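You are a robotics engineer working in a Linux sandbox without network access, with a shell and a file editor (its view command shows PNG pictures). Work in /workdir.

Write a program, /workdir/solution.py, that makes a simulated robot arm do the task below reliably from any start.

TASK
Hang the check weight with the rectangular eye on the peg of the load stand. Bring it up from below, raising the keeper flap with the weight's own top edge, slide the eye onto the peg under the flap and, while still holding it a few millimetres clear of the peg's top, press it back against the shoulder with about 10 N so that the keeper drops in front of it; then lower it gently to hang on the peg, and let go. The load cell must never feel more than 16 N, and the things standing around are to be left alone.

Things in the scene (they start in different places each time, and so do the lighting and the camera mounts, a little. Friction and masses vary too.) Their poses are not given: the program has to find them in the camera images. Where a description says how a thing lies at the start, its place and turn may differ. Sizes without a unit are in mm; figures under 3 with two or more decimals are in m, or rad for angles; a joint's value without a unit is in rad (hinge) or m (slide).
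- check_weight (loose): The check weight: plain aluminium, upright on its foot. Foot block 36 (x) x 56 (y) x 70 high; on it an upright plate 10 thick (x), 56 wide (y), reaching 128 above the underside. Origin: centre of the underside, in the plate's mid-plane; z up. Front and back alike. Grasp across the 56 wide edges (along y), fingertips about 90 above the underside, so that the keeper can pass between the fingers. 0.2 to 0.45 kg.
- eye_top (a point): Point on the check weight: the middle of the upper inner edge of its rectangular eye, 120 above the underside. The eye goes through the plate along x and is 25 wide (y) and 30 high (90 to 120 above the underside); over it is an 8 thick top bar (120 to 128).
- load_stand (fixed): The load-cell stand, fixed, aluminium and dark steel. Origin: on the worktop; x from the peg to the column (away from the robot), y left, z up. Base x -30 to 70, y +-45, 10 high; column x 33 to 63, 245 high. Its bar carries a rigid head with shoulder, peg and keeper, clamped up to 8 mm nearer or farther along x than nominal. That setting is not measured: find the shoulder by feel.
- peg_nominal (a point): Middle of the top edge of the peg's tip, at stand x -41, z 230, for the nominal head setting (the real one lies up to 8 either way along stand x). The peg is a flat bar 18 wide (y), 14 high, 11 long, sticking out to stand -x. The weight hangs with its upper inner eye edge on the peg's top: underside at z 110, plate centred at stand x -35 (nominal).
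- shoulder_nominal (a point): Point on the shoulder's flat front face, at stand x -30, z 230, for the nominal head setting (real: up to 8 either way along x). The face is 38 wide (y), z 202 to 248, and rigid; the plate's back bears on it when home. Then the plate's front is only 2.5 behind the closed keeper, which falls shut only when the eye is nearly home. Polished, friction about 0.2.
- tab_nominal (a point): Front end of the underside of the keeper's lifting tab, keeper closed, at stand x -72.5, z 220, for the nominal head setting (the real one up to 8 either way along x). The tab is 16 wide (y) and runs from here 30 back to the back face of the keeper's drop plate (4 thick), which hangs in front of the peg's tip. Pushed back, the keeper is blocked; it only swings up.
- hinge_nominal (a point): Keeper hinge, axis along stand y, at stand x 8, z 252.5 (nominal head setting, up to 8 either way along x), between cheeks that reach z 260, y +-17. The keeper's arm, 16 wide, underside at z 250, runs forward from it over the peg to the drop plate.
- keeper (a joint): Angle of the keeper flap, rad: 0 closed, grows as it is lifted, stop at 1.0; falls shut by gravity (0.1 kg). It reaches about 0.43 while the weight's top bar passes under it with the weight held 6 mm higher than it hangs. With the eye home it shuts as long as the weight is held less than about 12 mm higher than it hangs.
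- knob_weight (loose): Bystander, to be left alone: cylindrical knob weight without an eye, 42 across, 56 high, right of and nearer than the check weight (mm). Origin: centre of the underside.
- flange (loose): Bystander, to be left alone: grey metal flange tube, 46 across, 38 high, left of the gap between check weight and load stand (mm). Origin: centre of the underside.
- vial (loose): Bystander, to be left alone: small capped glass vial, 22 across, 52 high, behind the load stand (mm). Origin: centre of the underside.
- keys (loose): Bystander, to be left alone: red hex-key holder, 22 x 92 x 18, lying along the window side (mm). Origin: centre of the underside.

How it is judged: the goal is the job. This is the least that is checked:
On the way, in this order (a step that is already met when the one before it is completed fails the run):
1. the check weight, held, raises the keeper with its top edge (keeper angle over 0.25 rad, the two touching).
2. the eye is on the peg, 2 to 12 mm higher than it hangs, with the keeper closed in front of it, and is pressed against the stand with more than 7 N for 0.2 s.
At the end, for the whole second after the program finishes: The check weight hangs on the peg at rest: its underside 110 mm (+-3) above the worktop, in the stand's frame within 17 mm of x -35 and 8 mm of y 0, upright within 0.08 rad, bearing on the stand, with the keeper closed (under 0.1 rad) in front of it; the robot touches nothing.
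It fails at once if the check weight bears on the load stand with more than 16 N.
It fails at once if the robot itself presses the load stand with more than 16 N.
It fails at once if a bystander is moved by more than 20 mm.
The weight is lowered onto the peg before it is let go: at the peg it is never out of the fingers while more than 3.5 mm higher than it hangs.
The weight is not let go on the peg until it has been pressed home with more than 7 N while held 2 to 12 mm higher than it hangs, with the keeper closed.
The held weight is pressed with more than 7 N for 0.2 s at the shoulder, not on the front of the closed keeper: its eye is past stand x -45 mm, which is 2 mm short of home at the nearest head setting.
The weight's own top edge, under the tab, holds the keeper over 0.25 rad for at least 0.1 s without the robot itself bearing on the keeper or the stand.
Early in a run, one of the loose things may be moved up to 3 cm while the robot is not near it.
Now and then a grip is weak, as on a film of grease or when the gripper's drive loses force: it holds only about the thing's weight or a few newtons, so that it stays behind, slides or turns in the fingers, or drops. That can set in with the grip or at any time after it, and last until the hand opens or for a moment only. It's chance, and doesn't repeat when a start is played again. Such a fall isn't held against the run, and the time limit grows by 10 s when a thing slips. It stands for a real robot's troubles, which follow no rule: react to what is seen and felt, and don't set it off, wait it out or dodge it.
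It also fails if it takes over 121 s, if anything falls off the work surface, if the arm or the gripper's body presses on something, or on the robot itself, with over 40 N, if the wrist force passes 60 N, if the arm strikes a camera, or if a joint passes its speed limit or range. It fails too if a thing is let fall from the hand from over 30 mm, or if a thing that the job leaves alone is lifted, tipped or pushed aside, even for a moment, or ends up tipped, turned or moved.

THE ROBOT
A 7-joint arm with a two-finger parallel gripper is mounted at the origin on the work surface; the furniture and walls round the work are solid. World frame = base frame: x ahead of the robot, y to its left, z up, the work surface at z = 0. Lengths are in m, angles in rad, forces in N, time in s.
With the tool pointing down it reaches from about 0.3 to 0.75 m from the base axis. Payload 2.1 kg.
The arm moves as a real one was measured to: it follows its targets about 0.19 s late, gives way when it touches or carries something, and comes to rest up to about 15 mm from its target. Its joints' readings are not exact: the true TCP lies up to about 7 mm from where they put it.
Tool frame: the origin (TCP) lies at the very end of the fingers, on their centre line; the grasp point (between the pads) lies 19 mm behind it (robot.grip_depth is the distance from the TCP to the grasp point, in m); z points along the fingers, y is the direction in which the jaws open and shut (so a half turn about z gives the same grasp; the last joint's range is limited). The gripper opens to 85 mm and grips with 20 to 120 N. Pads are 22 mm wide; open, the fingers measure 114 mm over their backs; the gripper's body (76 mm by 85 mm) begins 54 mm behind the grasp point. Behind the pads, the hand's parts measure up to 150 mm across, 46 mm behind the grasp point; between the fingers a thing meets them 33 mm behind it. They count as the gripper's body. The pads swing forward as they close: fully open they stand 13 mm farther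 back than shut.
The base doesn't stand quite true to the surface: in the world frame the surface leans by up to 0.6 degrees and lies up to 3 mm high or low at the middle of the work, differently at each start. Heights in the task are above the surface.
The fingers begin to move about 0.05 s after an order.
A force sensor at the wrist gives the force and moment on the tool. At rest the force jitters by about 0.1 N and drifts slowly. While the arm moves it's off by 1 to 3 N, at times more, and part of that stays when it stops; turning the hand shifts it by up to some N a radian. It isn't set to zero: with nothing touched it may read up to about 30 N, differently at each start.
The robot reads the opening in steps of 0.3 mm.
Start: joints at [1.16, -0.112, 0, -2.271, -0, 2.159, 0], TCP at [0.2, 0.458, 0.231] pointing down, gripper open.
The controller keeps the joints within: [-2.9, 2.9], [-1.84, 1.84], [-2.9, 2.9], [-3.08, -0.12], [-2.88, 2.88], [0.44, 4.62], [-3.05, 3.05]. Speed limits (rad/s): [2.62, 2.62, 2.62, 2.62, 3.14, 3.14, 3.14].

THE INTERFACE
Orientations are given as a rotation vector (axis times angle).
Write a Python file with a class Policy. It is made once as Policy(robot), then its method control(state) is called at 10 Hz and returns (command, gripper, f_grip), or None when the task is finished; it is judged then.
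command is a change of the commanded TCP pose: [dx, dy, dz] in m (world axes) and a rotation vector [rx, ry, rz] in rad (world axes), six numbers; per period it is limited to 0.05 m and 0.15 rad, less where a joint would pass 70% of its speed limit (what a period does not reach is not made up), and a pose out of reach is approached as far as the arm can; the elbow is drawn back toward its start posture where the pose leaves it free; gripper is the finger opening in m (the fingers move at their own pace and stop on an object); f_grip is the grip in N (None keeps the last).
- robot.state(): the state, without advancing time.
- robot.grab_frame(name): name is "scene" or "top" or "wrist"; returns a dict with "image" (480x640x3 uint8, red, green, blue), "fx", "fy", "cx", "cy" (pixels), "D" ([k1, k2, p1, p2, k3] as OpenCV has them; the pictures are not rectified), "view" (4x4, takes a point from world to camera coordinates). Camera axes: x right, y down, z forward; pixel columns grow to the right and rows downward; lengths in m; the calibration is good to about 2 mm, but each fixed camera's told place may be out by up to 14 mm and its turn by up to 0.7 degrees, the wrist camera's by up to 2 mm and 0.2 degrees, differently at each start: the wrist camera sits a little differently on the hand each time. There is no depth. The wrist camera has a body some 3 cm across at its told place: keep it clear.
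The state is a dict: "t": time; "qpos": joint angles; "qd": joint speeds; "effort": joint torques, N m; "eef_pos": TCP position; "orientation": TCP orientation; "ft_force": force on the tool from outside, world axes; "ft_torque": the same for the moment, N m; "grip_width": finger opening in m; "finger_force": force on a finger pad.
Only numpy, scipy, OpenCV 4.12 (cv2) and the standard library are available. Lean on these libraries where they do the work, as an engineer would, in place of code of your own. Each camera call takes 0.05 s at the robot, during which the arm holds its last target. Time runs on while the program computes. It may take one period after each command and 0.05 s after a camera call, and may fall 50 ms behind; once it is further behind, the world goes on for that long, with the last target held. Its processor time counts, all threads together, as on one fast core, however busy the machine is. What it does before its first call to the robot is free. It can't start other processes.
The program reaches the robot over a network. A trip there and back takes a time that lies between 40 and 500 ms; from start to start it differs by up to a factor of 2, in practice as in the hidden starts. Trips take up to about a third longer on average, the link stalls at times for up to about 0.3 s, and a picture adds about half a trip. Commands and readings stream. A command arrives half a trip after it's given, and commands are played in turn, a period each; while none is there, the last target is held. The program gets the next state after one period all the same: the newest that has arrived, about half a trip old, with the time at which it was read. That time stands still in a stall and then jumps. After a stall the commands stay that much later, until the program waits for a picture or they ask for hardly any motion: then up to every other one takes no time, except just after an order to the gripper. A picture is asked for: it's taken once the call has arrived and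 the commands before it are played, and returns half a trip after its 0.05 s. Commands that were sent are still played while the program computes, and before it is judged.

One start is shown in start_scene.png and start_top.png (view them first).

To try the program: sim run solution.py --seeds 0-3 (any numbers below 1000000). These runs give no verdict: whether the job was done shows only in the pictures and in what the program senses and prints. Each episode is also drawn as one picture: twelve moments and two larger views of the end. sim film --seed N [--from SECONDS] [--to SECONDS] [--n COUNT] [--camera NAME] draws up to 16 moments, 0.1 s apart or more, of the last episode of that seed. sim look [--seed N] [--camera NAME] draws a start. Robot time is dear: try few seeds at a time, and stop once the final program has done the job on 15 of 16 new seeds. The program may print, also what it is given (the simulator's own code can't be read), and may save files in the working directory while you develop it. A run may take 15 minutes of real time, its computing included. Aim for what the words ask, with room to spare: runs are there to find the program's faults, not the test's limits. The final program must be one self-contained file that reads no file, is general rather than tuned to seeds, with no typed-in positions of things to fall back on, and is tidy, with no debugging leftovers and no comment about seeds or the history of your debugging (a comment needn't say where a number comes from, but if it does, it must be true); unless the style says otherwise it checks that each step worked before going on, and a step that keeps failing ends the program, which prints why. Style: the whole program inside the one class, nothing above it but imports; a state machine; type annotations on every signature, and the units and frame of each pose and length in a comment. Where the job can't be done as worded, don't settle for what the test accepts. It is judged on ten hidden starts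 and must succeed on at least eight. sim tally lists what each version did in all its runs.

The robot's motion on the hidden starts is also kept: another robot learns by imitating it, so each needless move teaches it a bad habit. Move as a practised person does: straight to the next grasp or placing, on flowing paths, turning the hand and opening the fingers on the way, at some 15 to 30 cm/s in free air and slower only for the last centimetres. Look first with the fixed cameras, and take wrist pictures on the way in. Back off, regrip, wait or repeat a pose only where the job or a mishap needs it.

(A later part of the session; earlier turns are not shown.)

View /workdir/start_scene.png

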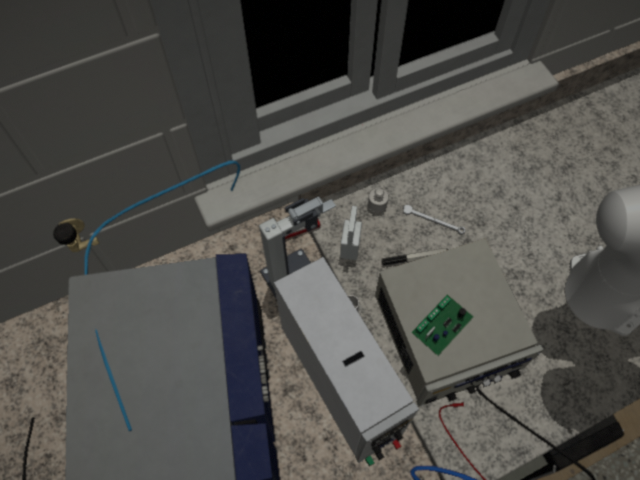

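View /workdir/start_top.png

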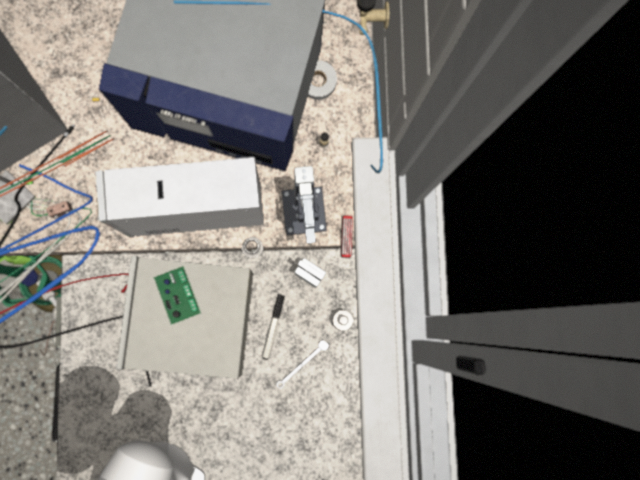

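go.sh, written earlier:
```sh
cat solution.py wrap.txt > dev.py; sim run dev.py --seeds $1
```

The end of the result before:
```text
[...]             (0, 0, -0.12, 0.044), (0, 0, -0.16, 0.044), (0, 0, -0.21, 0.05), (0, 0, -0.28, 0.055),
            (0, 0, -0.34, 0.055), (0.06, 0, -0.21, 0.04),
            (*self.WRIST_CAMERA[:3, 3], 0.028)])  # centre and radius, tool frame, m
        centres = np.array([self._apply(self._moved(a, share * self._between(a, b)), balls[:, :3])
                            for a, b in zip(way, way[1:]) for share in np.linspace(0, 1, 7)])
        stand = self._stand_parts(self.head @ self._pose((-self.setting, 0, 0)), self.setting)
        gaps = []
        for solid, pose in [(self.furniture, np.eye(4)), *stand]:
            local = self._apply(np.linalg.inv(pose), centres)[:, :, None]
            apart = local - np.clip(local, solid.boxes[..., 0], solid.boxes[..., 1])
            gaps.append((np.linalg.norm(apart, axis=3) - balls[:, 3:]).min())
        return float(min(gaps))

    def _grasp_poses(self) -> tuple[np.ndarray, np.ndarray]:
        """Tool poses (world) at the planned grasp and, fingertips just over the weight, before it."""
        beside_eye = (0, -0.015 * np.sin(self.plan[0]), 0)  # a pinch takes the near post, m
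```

```bash
cd /workdir && cat -n solution.py | sed -n 1,480p
```

```bash
cd /workdir && cat -n solution.py | sed -n 480,1000p
```

```bash
cd /workdir && cat go.sh wrap.txt inj.txt ed.py; sim tally | tail -30
```

```text
     1	from collections import Counter, deque
     2	from types import SimpleNamespace
     3	from typing import Any, Callable, Generator, Optional, Sequence
     4	
     5	import cv2
     6	import numpy as np
     7	from scipy.interpolate import make_interp_spline
     8	from scipy.ndimage import uniform_filter1d
     9	from scipy.optimize import least_squares
    10	from scipy.spatial.transform import Rotation
    11	
    12	
    13	class Policy:
    14	    """Hangs the check weight on the load stand's peg, behind the keeper.
    15	
    16	    Units are m, rad, N and s unless a comment says otherwise. A pose is a 4x4 matrix.
    17	    Frames: world (the robot's base), tool (TCP), weight and stand as in the task, and
    18	    head (the stand frame moved along its x by the head setting).
    19	
    20	    Each state is a generator that yields one command per period and returns the next state:
    21	    survey -> overlook -> reach -> straddle -> grasp -> raise_keeper -> align -> press -> lower
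    22	    -> release. A weight that stands too close to the window sill for this grasp is first moved
    23	    out (make_room). The states withdraw, set_down, find_again and take_at_peg mend mishaps.
    24	    """
    25	
    26	    # Solids as boxes (x0, x1, y0, y1, z0, z1 in mm; shade +1 bright, -1 dark, 0 only hides).
    27	    WEIGHT_BOXES = (  # weight frame: foot, plate under the eye, two posts, top bar
    28	        (-18, 18, -28, 28, 0, 70, 1), (-5, 5, -28, 28, 70, 90, 1),
    29	        (-5, 5, -28, -12.5, 90, 120, 1), (-5, 5, 12.5, 28, 90, 120, 1),
    30	        (-5, 5, -28, 28, 120, 128, 1))
    31	    STAND_BOXES = (  # stand frame: base, column, its top, its dark front
    32	        (-30, 70, -45, 45, 0, 10, -1), (33, 63, -15, 15, 10, 235, 0),
    33	        (33, 63, -15, 15, 235, 245, 1), (30, 33, -15, 15, 10, 218, -1))
    34	    HEAD_BOXES = (  # head frame: shoulder block, peg, two cheeks, bar
    35	        (-30, -8, -19, 19, 202, 248, -1), (-41, -30, -9, 9, 216, 230, 1),
    36	        (-22, 14, 13, 17, 248, 260, 0), (-22, 14, -17, -13, 248, 260, 0),
    37	        (-8, 33, -11, 11, 218, 242, 0))
    38	    KEEPER_BOXES = (  # head frame, keeper closed: arm, drop plate, tab
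    39	        (-42.5, 8, -8, 8, 250, 255, 1), (-46.5, -42.5, -8, 8, 220, 255, 1),
    40	        (-72.5, -46.5, -8, 8, 220, 222.5, 1))
    41	    FURNITURE_BOXES = (  # world, space to keep out of: window sill, window, two instruments
    42	        (-200, 675, -520, -414, 130, 160, 0), (-200, 900, -600, -495, 0, 1000, 0),
    43	        (205, 440, -200, 50, 0, 140, 0), (520, 620, -233, 60, 0, 244, 0))
    44	    WRIST_CAMERA = np.array([  # pose of the wrist camera, tool frame, m
    45	        [-0.0007, 0.9565, 0.2918, -0.0746],
    46	        [-1.0000, -0.0007, -0.0001, -0.0212],
    47	        [0.0001, -0.2918, 0.9565, -0.1433],
    48	        [0.0, 0.0, 0.0, 1.0]])
    49	    HINGE = np.array([0.008, 0.0, 0.2525])  # keeper hinge, head frame, m
    50	    TAB = np.array([-0.0725, 0.0, 0.220])  # front of the closed tab's underside, head frame, m
    51	    HANGING = np.array([-0.035, 0.0, 0.110])  # origin of the hanging weight, head frame, m
    52	    UNDER_TAB = -0.064  # x of the plate while it raises the keeper, head frame, m
    53	    SHORT = 0.008  # an eye stopped this far before the shoulder is not on the peg, m
    54	    CLEARANCE = 0.0075  # how much higher than it hangs the weight is slid on, m
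    55	    GRIP_POINT = np.array([0.0, 0.0, 0.112])  # where the grasp point goes, weight frame, m
    56	    EYE_TOP = np.array([0.0, 0.0, 0.120])  # weight frame, m
    57	    TOP_EDGES = np.array([[-0.005, 0.0, 0.128], [0.005, 0.0, 0.128]])  # weight frame, m
    58	    WIDTH = 0.056  # of the weight between the pads, m
    59	    THICKNESS = 0.010  # of its plate, m
    60	    PLAY = 0.016  # how much wider than the thing the fingers open, m
    61	    GRIP, FIRM_GRIP = 45.0, 120.0  # N
    62	    TILT = 0.22  # the hand leans back so that the raised keeper clears its palm, rad
    63	    LOAD = np.array([0.0, 0.0, 3.2])  # force that carries a middling weight, world, N
    64	    PRESS = 10.0  # N
    65	    FOUND = 0.27  # least match score of a thing that counts as seen
    66	    SURE = 0.45  # match score that leaves no doubt
    67	    TRIES = 4  # failures of one step that end the program
    68	
    69	    # The arm: modified DH rows (a in m, d in m, alpha in quarter turns), and how it gives way.
    70	    LINKS = ((0, 0.333, 0), (0, 0, -1), (0, 0.316, 1), (0.0825, 0, 1), (-0.0825, 0.384, -1),
    71	             (0, 0, 1), (0.088, 0.107, 1))
    72	    JOINT_STIFFNESS = np.diag([40.0, 30, 50, 25, 35, 25, 10])  # N m/rad
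    73	    TOOL_STIFFNESS = np.diag([400.0, 400, 400, 15, 15, 15])  # N/m and N m/rad
    74	    FRICTION = np.array([0.55, 0.85, 0.3, 0.35, 0.7, 0.75, 0.27])  # the part made up for, N m
    75	    SAG = np.array([-0.2, -1.4, 0.1, 1.3, 0.1, 0.6, 0.0])  # torque that keeps it from sagging, N m
    76	    JOINT_SPEED = 1.5  # commands keep under this, so that the controller cuts none short, rad/s
    77	    TURN_RATES = (0.45, 0.45, 1.1)  # of the tool about the world axes, rad/s
    78	    PERIOD = 0.1  # s
    79	
    80	    def __init__(self, robot: Any) -> None:
    81	        cv2.setNumThreads(1)
    82	        self.robot = robot
    83	        self.weight_solid = self._solid(self.WEIGHT_BOXES, 0.008, 0.0003)
    84	        self.stand_solid = self._solid(self.STAND_BOXES, 0.016, 0.0003)
    85	        self.head_solid = self._solid(self.HEAD_BOXES, 0.004, 0.0003)
    86	        self.keeper_solid = self._solid(self.KEEPER_BOXES, 0.004, 0.00015)
    87	        self.tab_solid = self._solid(self.KEEPER_BOXES[2:], 0.003, 0.00015)
    88	        self.furniture = self._solid(self.FURNITURE_BOXES, 1.0, 0.0)
    89	        self.state: dict = {}
    90	        self.tool = np.eye(4)  # measured tool pose, world
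    91	        self.goal = np.eye(4)  # where the tool should be now, world
    92	        self.sent = np.eye(4)  # commanded tool pose, world
    93	        self.trail: deque = deque(maxlen=8)  # the latest goals, world
    94	        self.trim = np.zeros(6)  # learnt command offset, world axes, m and rad
    95	        self.pending: deque = deque(maxlen=6)  # its latest changes, not yet in the readings
    96	        self.drag = np.zeros(7)  # direction in which each joint is being driven, -1 to 1
    97	        self.push = np.zeros(3)  # force the tool should exert, world axes, N
    98	        self.forces: deque = deque(maxlen=10)  # the latest wrist forces, world axes, N
    99	        self.tare = np.zeros(3)  # wrist force that counts as no contact, world axes, N
   100	        self.opening, self.grip = self.WIDTH + self.PLAY, self.GRIP
   101	        self.weight = np.eye(4)  # pose of the weight where it stands, world
   102	        self.held = np.eye(4)  # pose of the held weight, tool frame
   103	        self.head = np.eye(4)  # pose of the head frame, world
   104	        self.plan = (0.0, self.TILT)  # the hand's yaw in the weight frame and its tilt, rad
   105	        self.sight = np.ones(3)  # from the camera that located the head to the head, world, m
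   106	        self.setting = 0.0  # head setting along stand x, m
   107	        self.failures: Counter = Counter()
   108	        self.machine = self._run()
   109	
   110	    def control(self, state: dict) -> Optional[tuple[np.ndarray, float, float]]:
   111	        """Advance the state machine by one period."""
   112	        self.state = state
   113	        self.tool = self._pose(state["eef_pos"], state["orientation"])
   114	        self.forces.append(np.array(state["ft_force"]))
   115	        command = next(self.machine, None)
   116	        return None if command is None else (command, self.opening, self.grip)
   117	
   118	    # ------------------------------------------------------------------ state machine
   119	
   120	    def _run(self) -> Generator[np.ndarray, None, None]:
   121	        """Run one state after another until one of them names no successor."""
   122	        states = {
   123	            "survey": self._survey, "overlook": self._overlook, "reach": self._reach,
   124	            "straddle": self._straddle, "grasp": self._grasp, "make_room": self._make_room,
   125	            "raise_keeper": self._raise_keeper, "align": self._align, "press": self._press,
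   126	            "lower": self._lower, "release": self._release, "withdraw": self._withdraw,
   127	            "set_down": self._set_down, "find_again": self._find_again,
   128	            "take_at_peg": self._take_at_peg}
   129	        name = "survey"
   130	        while name:
   131	            name = yield from states[name]()
   132	
   133	    def _retry(self, why: str, then: Optional[str]) -> Optional[str]:
   134	        """Count a failed check; give the state that mends it, or None if it keeps failing."""
   135	        self.failures[why] += 1
   136	        if then is None or self.failures[why] >= self.TRIES:
   137	            print(f"Stopping: {why}.")
   138	            return None
   139	        print(f"Going to '{then}': {why}.")
   140	        return then
   141	
   142	    def _survey(self) -> Generator[np.ndarray, None, Optional[str]]:
   143	        """Find the stand anywhere within reach, with the top camera."""
   144	        self.goal = self.sent = self.tool
   145	        pic = self._picture("top")
   146	        rough = [self._search(pic, self._stand_parts,
   147	                              [self._pose((0.58 * np.cos(bearing), 0.58 * np.sin(bearing), 0),
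   148	                                          (0, 0, yaw))], self._grid((0.14, 0.14, 0), 0.005))
   149	                 for bearing in np.arange(-1.2, 1.3, 0.4) for yaw in (-0.16, 0, 0.16)]
   150	        fine = [self._search(pic, self._stand_parts, self._turned(pose, 0.16, 0.04),
   151	                             self._grid((0.008, 0.008, 0), 0.001))
   152	                for pose, _ in sorted(rough, key=lambda found: found[1])[-4:]]
   153	        self.head, score = max(fine, key=lambda found: found[1])
   154	        yield self._follow(self.goal)
   155	        if score < self.FOUND:
   156	            return self._retry("the top camera doesn't show the stand", "survey")
   157	        self.weight = self._pose(self.head[:3, 3] - (0.2, 0, 0))
   158	        self.weight, _ = self._search(pic, self._weight_parts, self._turned(self.weight, 1.5, 0.17),
   159	                                      self._grid((0.12, 0.11, 0), 0.003))
   160	        return "overlook"
   161	
   162	    def _overlook(self) -> Generator[np.ndarray, None, Optional[str]]:
   163	        """Swing in above the weight and locate it and the stand with the wrist camera."""
   164	        above = self._pose(self.head[:3, 3] + (-0.185, 0.01, 0.36)) @ self._hand_turn(0.0, 0.17)
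   165	        start = self._backed_off(0.22)
   166	        legs = [(start, 0.15)] + [(pose, 0.3) for pose in self._swing(start, above)]
   167	        yield from self._move(legs, ramp=0.6)
   168	        pic = self._picture("wrist")
   169	        surveyed = self.head[:3, 3]  # world, m
   170	        if not self._locate_stand(pic):
   171	            return self._retry("the wrist camera doesn't show the stand", "overlook")
   172	        expected = self._pose(self.head[:3, 3] - surveyed) @ self.weight
   173	        lane = self._pose(self.head[:3, 3] - (0.18, 0, 0))
   174	        if not self._locate_weight(pic, [(expected, 0.05, 0.45), (lane, 0.15, 1.5)], 0.0003):
   175	            return self._retry("no upright check weight is to be seen", "overlook")
   176	        # The stand's seeming sideways lean is mostly the hand's, which displaces far things.
   177	        self.sight = self._apply(self.head, self.TAB) - pic.eye
   178	        self.head[1, 3] += 0.2 * self.head[1, 2]
   179	        self.weight[1, 3] += 0.4 * self.head[1, 2]
   180	        return "reach"
   181	
   182	    def _reach(self) -> Generator[np.ndarray, None, Optional[str]]:
   183	        """Choose a grasp and come down to just above it, turning the hand on the way."""
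   184	        if not self._choose_grasp():
   185	            return self._retry("there is no room for the hand at the weight", None)
   186	        if not (yield from self._move(self._way_in(), self._bumped, opening=self._span() + self.PLAY)):
   187	            return self._retry("the hand met something on its way to the weight", "overlook")
   188	        return "straddle"
   189	
   190	    def _straddle(self) -> Generator[np.ndarray, None, Optional[str]]:
   191	        """Locate the weight from close by and bring the pads down beside its plate."""
   192	        planned = self.weight
   193	        height = 0.003 if self._span() == self.WIDTH else 0.001  # hard to tell from edge on, m
   194	        if not self._locate_weight(self._picture("wrist"), [(planned, 0.045, 0.3)], height):
   195	            return self._retry("the weight isn't where it was seen", "overlook")
   196	        if np.linalg.norm(self._apply(self.weight - planned, self.GRIP_POINT)[:2]) > 0.012:
   197	            return self._retry("the weight has been moved", "reach")
   198	        grasp, before = self._grasp_poses()
   199	        entry = self._moved(before, 0.15 * self._between(before, grasp))
   200	        if not (yield from self._move([(entry, 0.05), (grasp, 0.07)], self._bumped, ramp=0.3)):
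   201	            return self._retry("the fingers met something above the grasp", "reach")
   202	        if not (yield from self._settle(0.004)):
   203	            return self._retry("the fingers don't get down to the grasp", "reach")
   204	        return "grasp"
   205	
   206	    def _grasp(self) -> Generator[np.ndarray, None, Optional[str]]:
   207	        """Close the fingers, and see and feel how the weight is held."""
   208	        yield from self._close()
   209	        pic = self._picture("wrist")
   210	        seen = self._locate_weight(pic, [(self.weight, 0.006, 0.0)], 0.004)
   211	        self.held = np.linalg.inv(pic.tool) @ self.weight
   212	        yield from self._wait(lambda: not self._weak(), 0.8, np.eye(3))
   213	        if not seen or abs(self.state["grip_width"] - self._span()) > 0.004:
   214	            return self._retry("the fingers didn't close on the plate", "find_again")
   215	        if self._weak():
   216	            yield from self._open()
   217	            return self._retry("the grip is weak", "grasp")
   218	        # Both stand on the worktop, and the weight's height is known better than the stand's.
   219	        self.head[:3, 3] += self.sight * (self.weight[2, 3] - self.head[2, 3]) / self.sight[2]
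   220	        return "raise_keeper" if self._span() == self.WIDTH else "make_room"
   221	
   222	    def _make_room(self) -> Generator[np.ndarray, None, Optional[str]]:
   223	        """Stand the weight, pinched by its plate's faces, where the hand fits across its edges."""
< truncated lines 224-248 >
...ight slid out of the fingers", "find_again")
   249	        if self._weak():
   250	            return self._retry("the grip has lost its force", "set_down")
   251	        if self._bumped():
   252	            return self._retry("something was in the way to the tab", "withdraw")
   253	        return "align"
   254	
   255	    def _align(self) -> Generator[np.ndarray, None, Optional[str]]:
   256	        """See eye and head in one picture, check grip and keeper, and line the eye up."""
   257	        pic = self._picture("wrist")
   258	        slipped = self._slipped(pic, self._head_parts(self.head, pic.tool @ self.held))
   259	        raised = not slipped and self._locate_raised_keeper(pic)
   260	        yield self._follow(self.goal)
   261	        self.tare = self.forces[-1]
   262	        if raised:
   263	            along = self.head[:3, 0]  # world
   264	            legs = [(self._holding(self.HANGING[0] - short, 0.0, self.CLEARANCE), speed)
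   265	                    for short, speed in ((0.02, 0.025), (0.016, 0.006), (0.0145, 0.0004))]
   266	            yield from self._move(legs, lambda: self._lined_up() or self._weak(), 0.2, [along])
   267	        if self._lost():
   268	            return self._retry("the weight slid out of the fingers", "find_again")
   269	        if slipped or self._weak():
   270	            return self._retry("the weight moved in the fingers", "set_down")
   271	        if not raised:
   272	            return self._retry("the keeper isn't lying on the weight's top edge", "withdraw")
   273	        if not self._lined_up():
   274	            return self._retry("the eye doesn't come into line with the peg", "align")
   275	        return "press"
   276	
   277	    def _press(self) -> Generator[np.ndarray, None, Optional[str]]:
   278	        """Slide the eye on until the shoulder is felt, press, and see that the keeper has dropped."""
   279	        along = self.head[:3, 0]  # world
   280	        pressed = yield from self._feel_home()
   281	        on_peg = self._eye_offset()[0] > -self.SHORT
   282	        if self._lost():
   283	            return self._retry("the weight slid out of the fingers", "take_at_peg")
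   284	        if not on_peg:
   285	            back = self._holding(self.UNDER_TAB, 0.0, self.CLEARANCE)
   286	            yield from self._move([(back, 0.04)], blocked=[along])
   287	            yield from self._settle(0.004)
   288	            return self._retry("the eye caught on the peg's tip", "align")
   289	        pic = self._picture("wrist")
   290	        if self._slipped(pic, self._head_parts(self.head)):
   291	            self.grip = self.FIRM_GRIP
   292	        closed = self._locate_closed_keeper(pic)
   293	        yield self._follow(self.goal, [along])
   294	        if pressed and closed and 0.003 < self._eye_offset()[2] < 0.011:
   295	            return "lower"
   296	        yield from self._ease_to(self.CLEARANCE if closed else 0.003, 0.0)
   297	        if not pressed:
   298	            return self._retry("the grip gave way under the press", "press")
   299	        if not closed:
   300	            return self._retry("the keeper didn't drop in front of the weight", "press")
   301	        return self._retry("the eye wasn't a few millimetres clear of the peg", "press")
   302	
   303	    def _lower(self) -> Generator[np.ndarray, None, Optional[str]]:
   304	        """Ease off the press and lower the weight along the shoulder until the peg carries it."""
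   305	        along, up = self.head[:3, 0], self.head[:3, 2]  # world
   306	        yield from self._ease_to(-0.001, 2.5)
   307	        heights: deque = deque(maxlen=3)  # of the eye over the peg, m
   308	        for _ in range(40):
   309	            heights.append(self._eye_offset()[2])
   310	            borne = self._force() @ (up + 0.25 * along)  # beyond the shoulder's friction, N
   311	            stopped = len(heights) == 3 and heights[0] - heights[-1] < 0.0003
   312	            down = heights[-1] < -0.005 or (stopped and (heights[-1] < 0.001 or borne > 4.5))
   313	            if self._lost() or (down and borne > 2.0):
   314	                return "release"
   315	            self.push -= up * (0.35 if borne < 5.0 else 0.0)
   316	            yield self._follow(self.goal, [along, up])
   317	        return self._retry("the peg doesn't take the weight", None)
   318	
   319	    def _release(self) -> Generator[np.ndarray, None, Optional[str]]:
   320	        """Let go, draw the hand off and see that the weight hangs behind the keeper."""
   321	        if not (yield from self._open()):
   322	            return self._retry("the fingers don't open", "release")
   323	        off, away = (self.goal @ self._pose((0, 0, -back)) for back in (0.035, 0.08))
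   324	        yield from self._move([(off, 0.08), (away, 0.15)])
   325	        if not self._locate_hanging(self._picture("wrist")):
   326	            return self._retry("the weight isn't seen hanging behind the keeper", None)
   327	        print("The weight hangs on the peg behind the keeper.")
   328	        return None
   329	
   330	    def _withdraw(self) -> Generator[np.ndarray, None, Optional[str]]:
   331	        """Draw the weight straight back from the keeper, to come in afresh."""
   332	        yield from self._move([(self._clear_of_tab(), 0.08)], blocked=[self.head[:3, 0]])
   333	        return "raise_keeper"
   334	
   335	    def _set_down(self) -> Generator[np.ndarray, None, Optional[str]]:
   336	        """Take the weight back to where it stood and open the hand, to grip it afresh."""
   337	        self.grip = self.FIRM_GRIP
   338	        lifted, clear = self._carry_poses()[:2]
   339	        legs = [(self._clear_of_tab(), 0.08)]
   340	        legs += [(pose, 0.13) for pose in (clear, lifted) if pose[2, 3] < self.goal[2, 3]]
   341	        legs += [(self.weight @ np.linalg.inv(self.held), 0.04)]
   342	        if not (yield from self._move(legs, self._lost)):
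   343	            return "find_again"
   344	        yield from self._let_stand()
   345	        return "reach"
   346	
   347	    def _find_again(self) -> Generator[np.ndarray, None, Optional[str]]:
   348	        """Open the empty hand clear of the stand and look for the weight below it."""
   349	        yield from self._move([(self._clear_of_tab(), 0.1)])
   350	        yield from self._open()
   351	        pic = self._picture("wrist")
   352	        places = [(self.weight, 0.03, 0.45), (pic.tool @ self.held, 0.08, 1.5)]
   353	        return "reach" if self._locate_weight(pic, places, 0.002) else "overlook"
   354	
   355	    def _take_at_peg(self) -> Generator[np.ndarray, None, Optional[str]]:
   356	        """Grip the weight again where it has slid out onto the peg, so that it can be pressed."""
   357	        yield from self._open()
   358	        if not self._locate_hanging(self._picture("wrist")):
   359	            return "find_again"
   360	        yield from self._move([(self._grasp_poses()[0], 0.04)])
   361	        yield from self._settle(0.002)
   362	        yield from self._close()
   363	        pic = self._picture("wrist")
   364	        if not self._locate_hanging(pic):
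   365	            return self._retry("the weight isn't on the peg any more", "find_again")
   366	        self.held = np.linalg.inv(pic.tool) @ self.weight
   367	        self.push = self.LOAD.copy()
   368	        return "press"
   369	
   370	    # ------------------------------------------------------------------ poses of the job
   371	
   372	    def _hand_turn(self, yaw: float, tilt: float) -> np.ndarray:
   373	        """Tool orientation with the fingers pointing down and, by the tilt, along the yaw (rad)."""
   374	        turn = Rotation.from_euler("ZYX", (yaw, -tilt, np.pi))
   375	        return self._pose((0, 0, 0), turn.as_rotvec())
   376	
   377	    def _span(self) -> float:
   378	        """Size (m) of the plate between the pads in the planned grasp."""
   379	        return self.WIDTH if abs(np.cos(self.plan[0])) > 0.5 else self.THICKNESS
   380	
   381	    def _choose_grasp(self) -> bool:
   382	        """Plan the handiest grasp that leaves the hand room; tell whether there is one.
   383	
   384	        A pinch on the plate's faces, to move the weight first, is the last choice.
   385	        """
   386	        options = []
   387	        for turn in np.pi * np.array([0, 1, 0.5, -0.5]):
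   388	            heading = self._yaw(self.weight @ self._pose((0, 0, 0), (0, 0, turn)))
   389	            for tilt in (self.TILT, 0.1, 0.36, 0.5, 0.64) if -2.3 < heading < 1.7 else ():
   390	                self.plan = (turn, tilt)
   391	                way = [pose for pose, _ in self._way_in()[1:]] + [self._grasp_poses()[0]]
   392	                room = self._room(way, self._span() + self.PLAY)
   393	                cost = (abs(heading + 0.2) + 3 * abs(tilt - self.TILT)
   394	                        + 4 * (self._span() < self.WIDTH) + 2000 * max(0.0, 0.008 - room))
   395	                options.append((cost, room, self.plan))
   396	        _, room, self.plan = min(options)
   397	        return room > -0.002
   398	
   399	    def _room(self, way: Sequence[np.ndarray], opening: float) -> float:
   400	        """Least gap (m) to furniture and stand as the hand passes through tool poses (world)."""
   401	        half = opening / 2
   402	        finger = np.array([(0.007, half + 0.004, -0.011, 0.005), (0.008, half + 0.008, -0.05, 0.007),
   403	                           (0.009, half + 0.026, -0.057, 0.007), (0.012, 0.06, -0.105, 0.009)])
   404	        balls = np.vstack([finger * (i, j, 1, 1) for i in (-1, 1) for j in (-1, 1)] + [
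   405	            (0, 0, -0.12, 0.044), (0, 0, -0.16, 0.044), (0, 0, -0.21, 0.05), (0, 0, -0.28, 0.055),
   406	            (0, 0, -0.34, 0.055), (0.06, 0, -0.21, 0.04),
   407	            (*self.WRIST_CAMERA[:3, 3], 0.028)])  # centre and radius, tool frame, m
   408	        centres = np.array([self._apply(self._moved(a, share * self._between(a, b)), balls[:, :3])
   409	                            for a, b in zip(way, way[1:]) for share in np.linspace(0, 1, 7)])
   410	        stand = self._stand_parts(self.head @ self._pose((-self.setting, 0, 0)), self.setting)
   411	        gaps = []
   412	        for solid, pose in [(self.furniture, np.eye(4)), *stand]:
   413	            local = self._apply(np.linalg.inv(pose), centres)[:, :, None]
   414	            apart = local - np.clip(local, solid.boxes[..., 0], solid.boxes[..., 1])
   415	            gaps.append((np.linalg.norm(apart, axis=3) - balls[:, 3:]).min())
   416	        return float(min(gaps))
   417	
   418	    def _grasp_poses(self) -> tuple[np.ndarray, np.ndarray]:
   419	        """Tool poses (world) at the planned grasp and, fingertips just over the weight, before it."""
   420	        beside_eye = (0, -0.015 * np.sin(self.plan[0]), 0)  # a pinch takes the near post, m
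   421	        grip = self.weight @ self._pose(self.GRIP_POINT + beside_eye) @ self._hand_turn(*self.plan)
   422	        grasp = grip @ self._pose((0, 0, self.robot.grip_depth))
   423	        return grasp, grasp @ self._pose((0, 0, -0.05 / np.cos(self.plan[1])))
   424	
   425	    def _backed_off(self, height: float) -> np.ndarray:
   426	        """The goal (world), drawn back along the fingers until it is at least at a height (m)."""
   427	        return self.goal @ self._pose((0, 0, max(0.0, height - self.goal[2, 3]) / self.goal[2, 2]))
   428	
   429	    def _way_in(self) -> list[tuple[np.ndarray, float]]:
   430	        """Legs (tool pose in world, m/s) from where the hand is to just before the grasp."""
   431	        _, before = self._grasp_poses()
   432	        start = self._backed_off(before[2, 3])
   433	        entry = before @ self._pose((0, 0, -min(0.45 * (start[2, 3] - before[2, 3]), 0.1)))
   434	        return [(start, 0.12), (entry, 0.22), (before, 0.16)]
   435	
   436	    def _holding(self, x: float, y: float, rise: float, yaw: float = 0.0) -> np.ndarray:
   437	        """Tool pose (world) for the weight at x, y, yaw (head frame) and a rise over hanging (m)."""
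   438	        weight = self.head @ self._pose((x, y, self.HANGING[2] + rise), (0, 0, yaw))
   439	        return weight @ np.linalg.inv(self.held)
   440	
   441	    def _carry_poses(self) -> list[np.ndarray]:
   442	        """Tool poses (world) that take the weight from the worktop to under the raised keeper.
   443	
   444	        They are: lifted off, over the bystanders, before the tab, under it, nearly up, and up.
   445	        Where the left knuckle would meet the tall instrument beside the stand, the hand keeps
   446	        to the right and turns that knuckle back until it is above the instrument.
   447	        """
   448	        x = (np.linalg.inv(self.head) @ self.weight)[0, 3]  # head frame, m
   449	        tight = self._apply(self.head, self.TAB)[1] + 0.073 - self.furniture.boxes[3, 1, 0]  # m
   450	        y, yaw = -np.clip(tight, 0.0, 0.014), np.interp(tight, (0.008, 0.022), (0.0, 0.3))
   451	        before = self._holding(np.clip(x, -0.11, -0.068), y, -0.028, yaw)
   452	        lifted = self._pose((0, 0, 0.025)) @ self.weight @ np.linalg.inv(self.held)
   453	        clear = self._moved(lifted, self._between(lifted, before) * (0.15, 0.3, 0.85, 0.5, 0.5, 0.5))
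   454	        return [lifted, clear, before, self._holding(-0.067, y, -0.028, yaw),
   455	                self._holding(-0.066, y, 0.002, yaw),
   456	                self._holding(self.UNDER_TAB, 0.0, self.CLEARANCE)]
   457	
   458	    def _clear_of_tab(self) -> np.ndarray:
   459	        """The goal (world), drawn back along the peg's line until it is well before the tab."""
   460	        beyond = (np.linalg.inv(self.head) @ self.goal)[0, 3] - (self.TAB[0] - 0.03)  # m
   461	        return self._pose(-max(0.0, beyond) * self.head[:3, 0]) @ self.goal
   462	
   463	    def _swing(self, start: np.ndarray, end: np.ndarray) -> list[np.ndarray]:
   464	        """Tool poses (world) on an arc round the base between two poses, gaining height early."""
   465	        change = self._between(start, end)
   466	        radii = [np.hypot(*pose[:2, 3]) for pose in (start, end)]  # from the base axis, m
   467	        poses = []
   468	        for share in np.linspace(0.125, 1, 8):
   469	            pose = self._moved(start, share * change)
   470	            pose[:2, 3] *= 0.5 + 0.5 * np.interp(share, (0, 1), radii) / np.hypot(*pose[:2, 3])
   471	            pose[2, 3] += change[2] * share * (1 - share)
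   472	            poses.append(pose)
   473	        return poses
   474	
   475	    def _eye_offset(self) -> np.ndarray:
   476	        """Where the held weight's eye is, from its hanging place (head frame, m)."""
   477	        eye = self._apply(np.linalg.inv(self.head) @ self.tool @ self.held, self.EYE_TOP)
   478	        return eye - self.HANGING - self.EYE_TOP
   479	
   480	    def _lined_up(self) -> bool:
```

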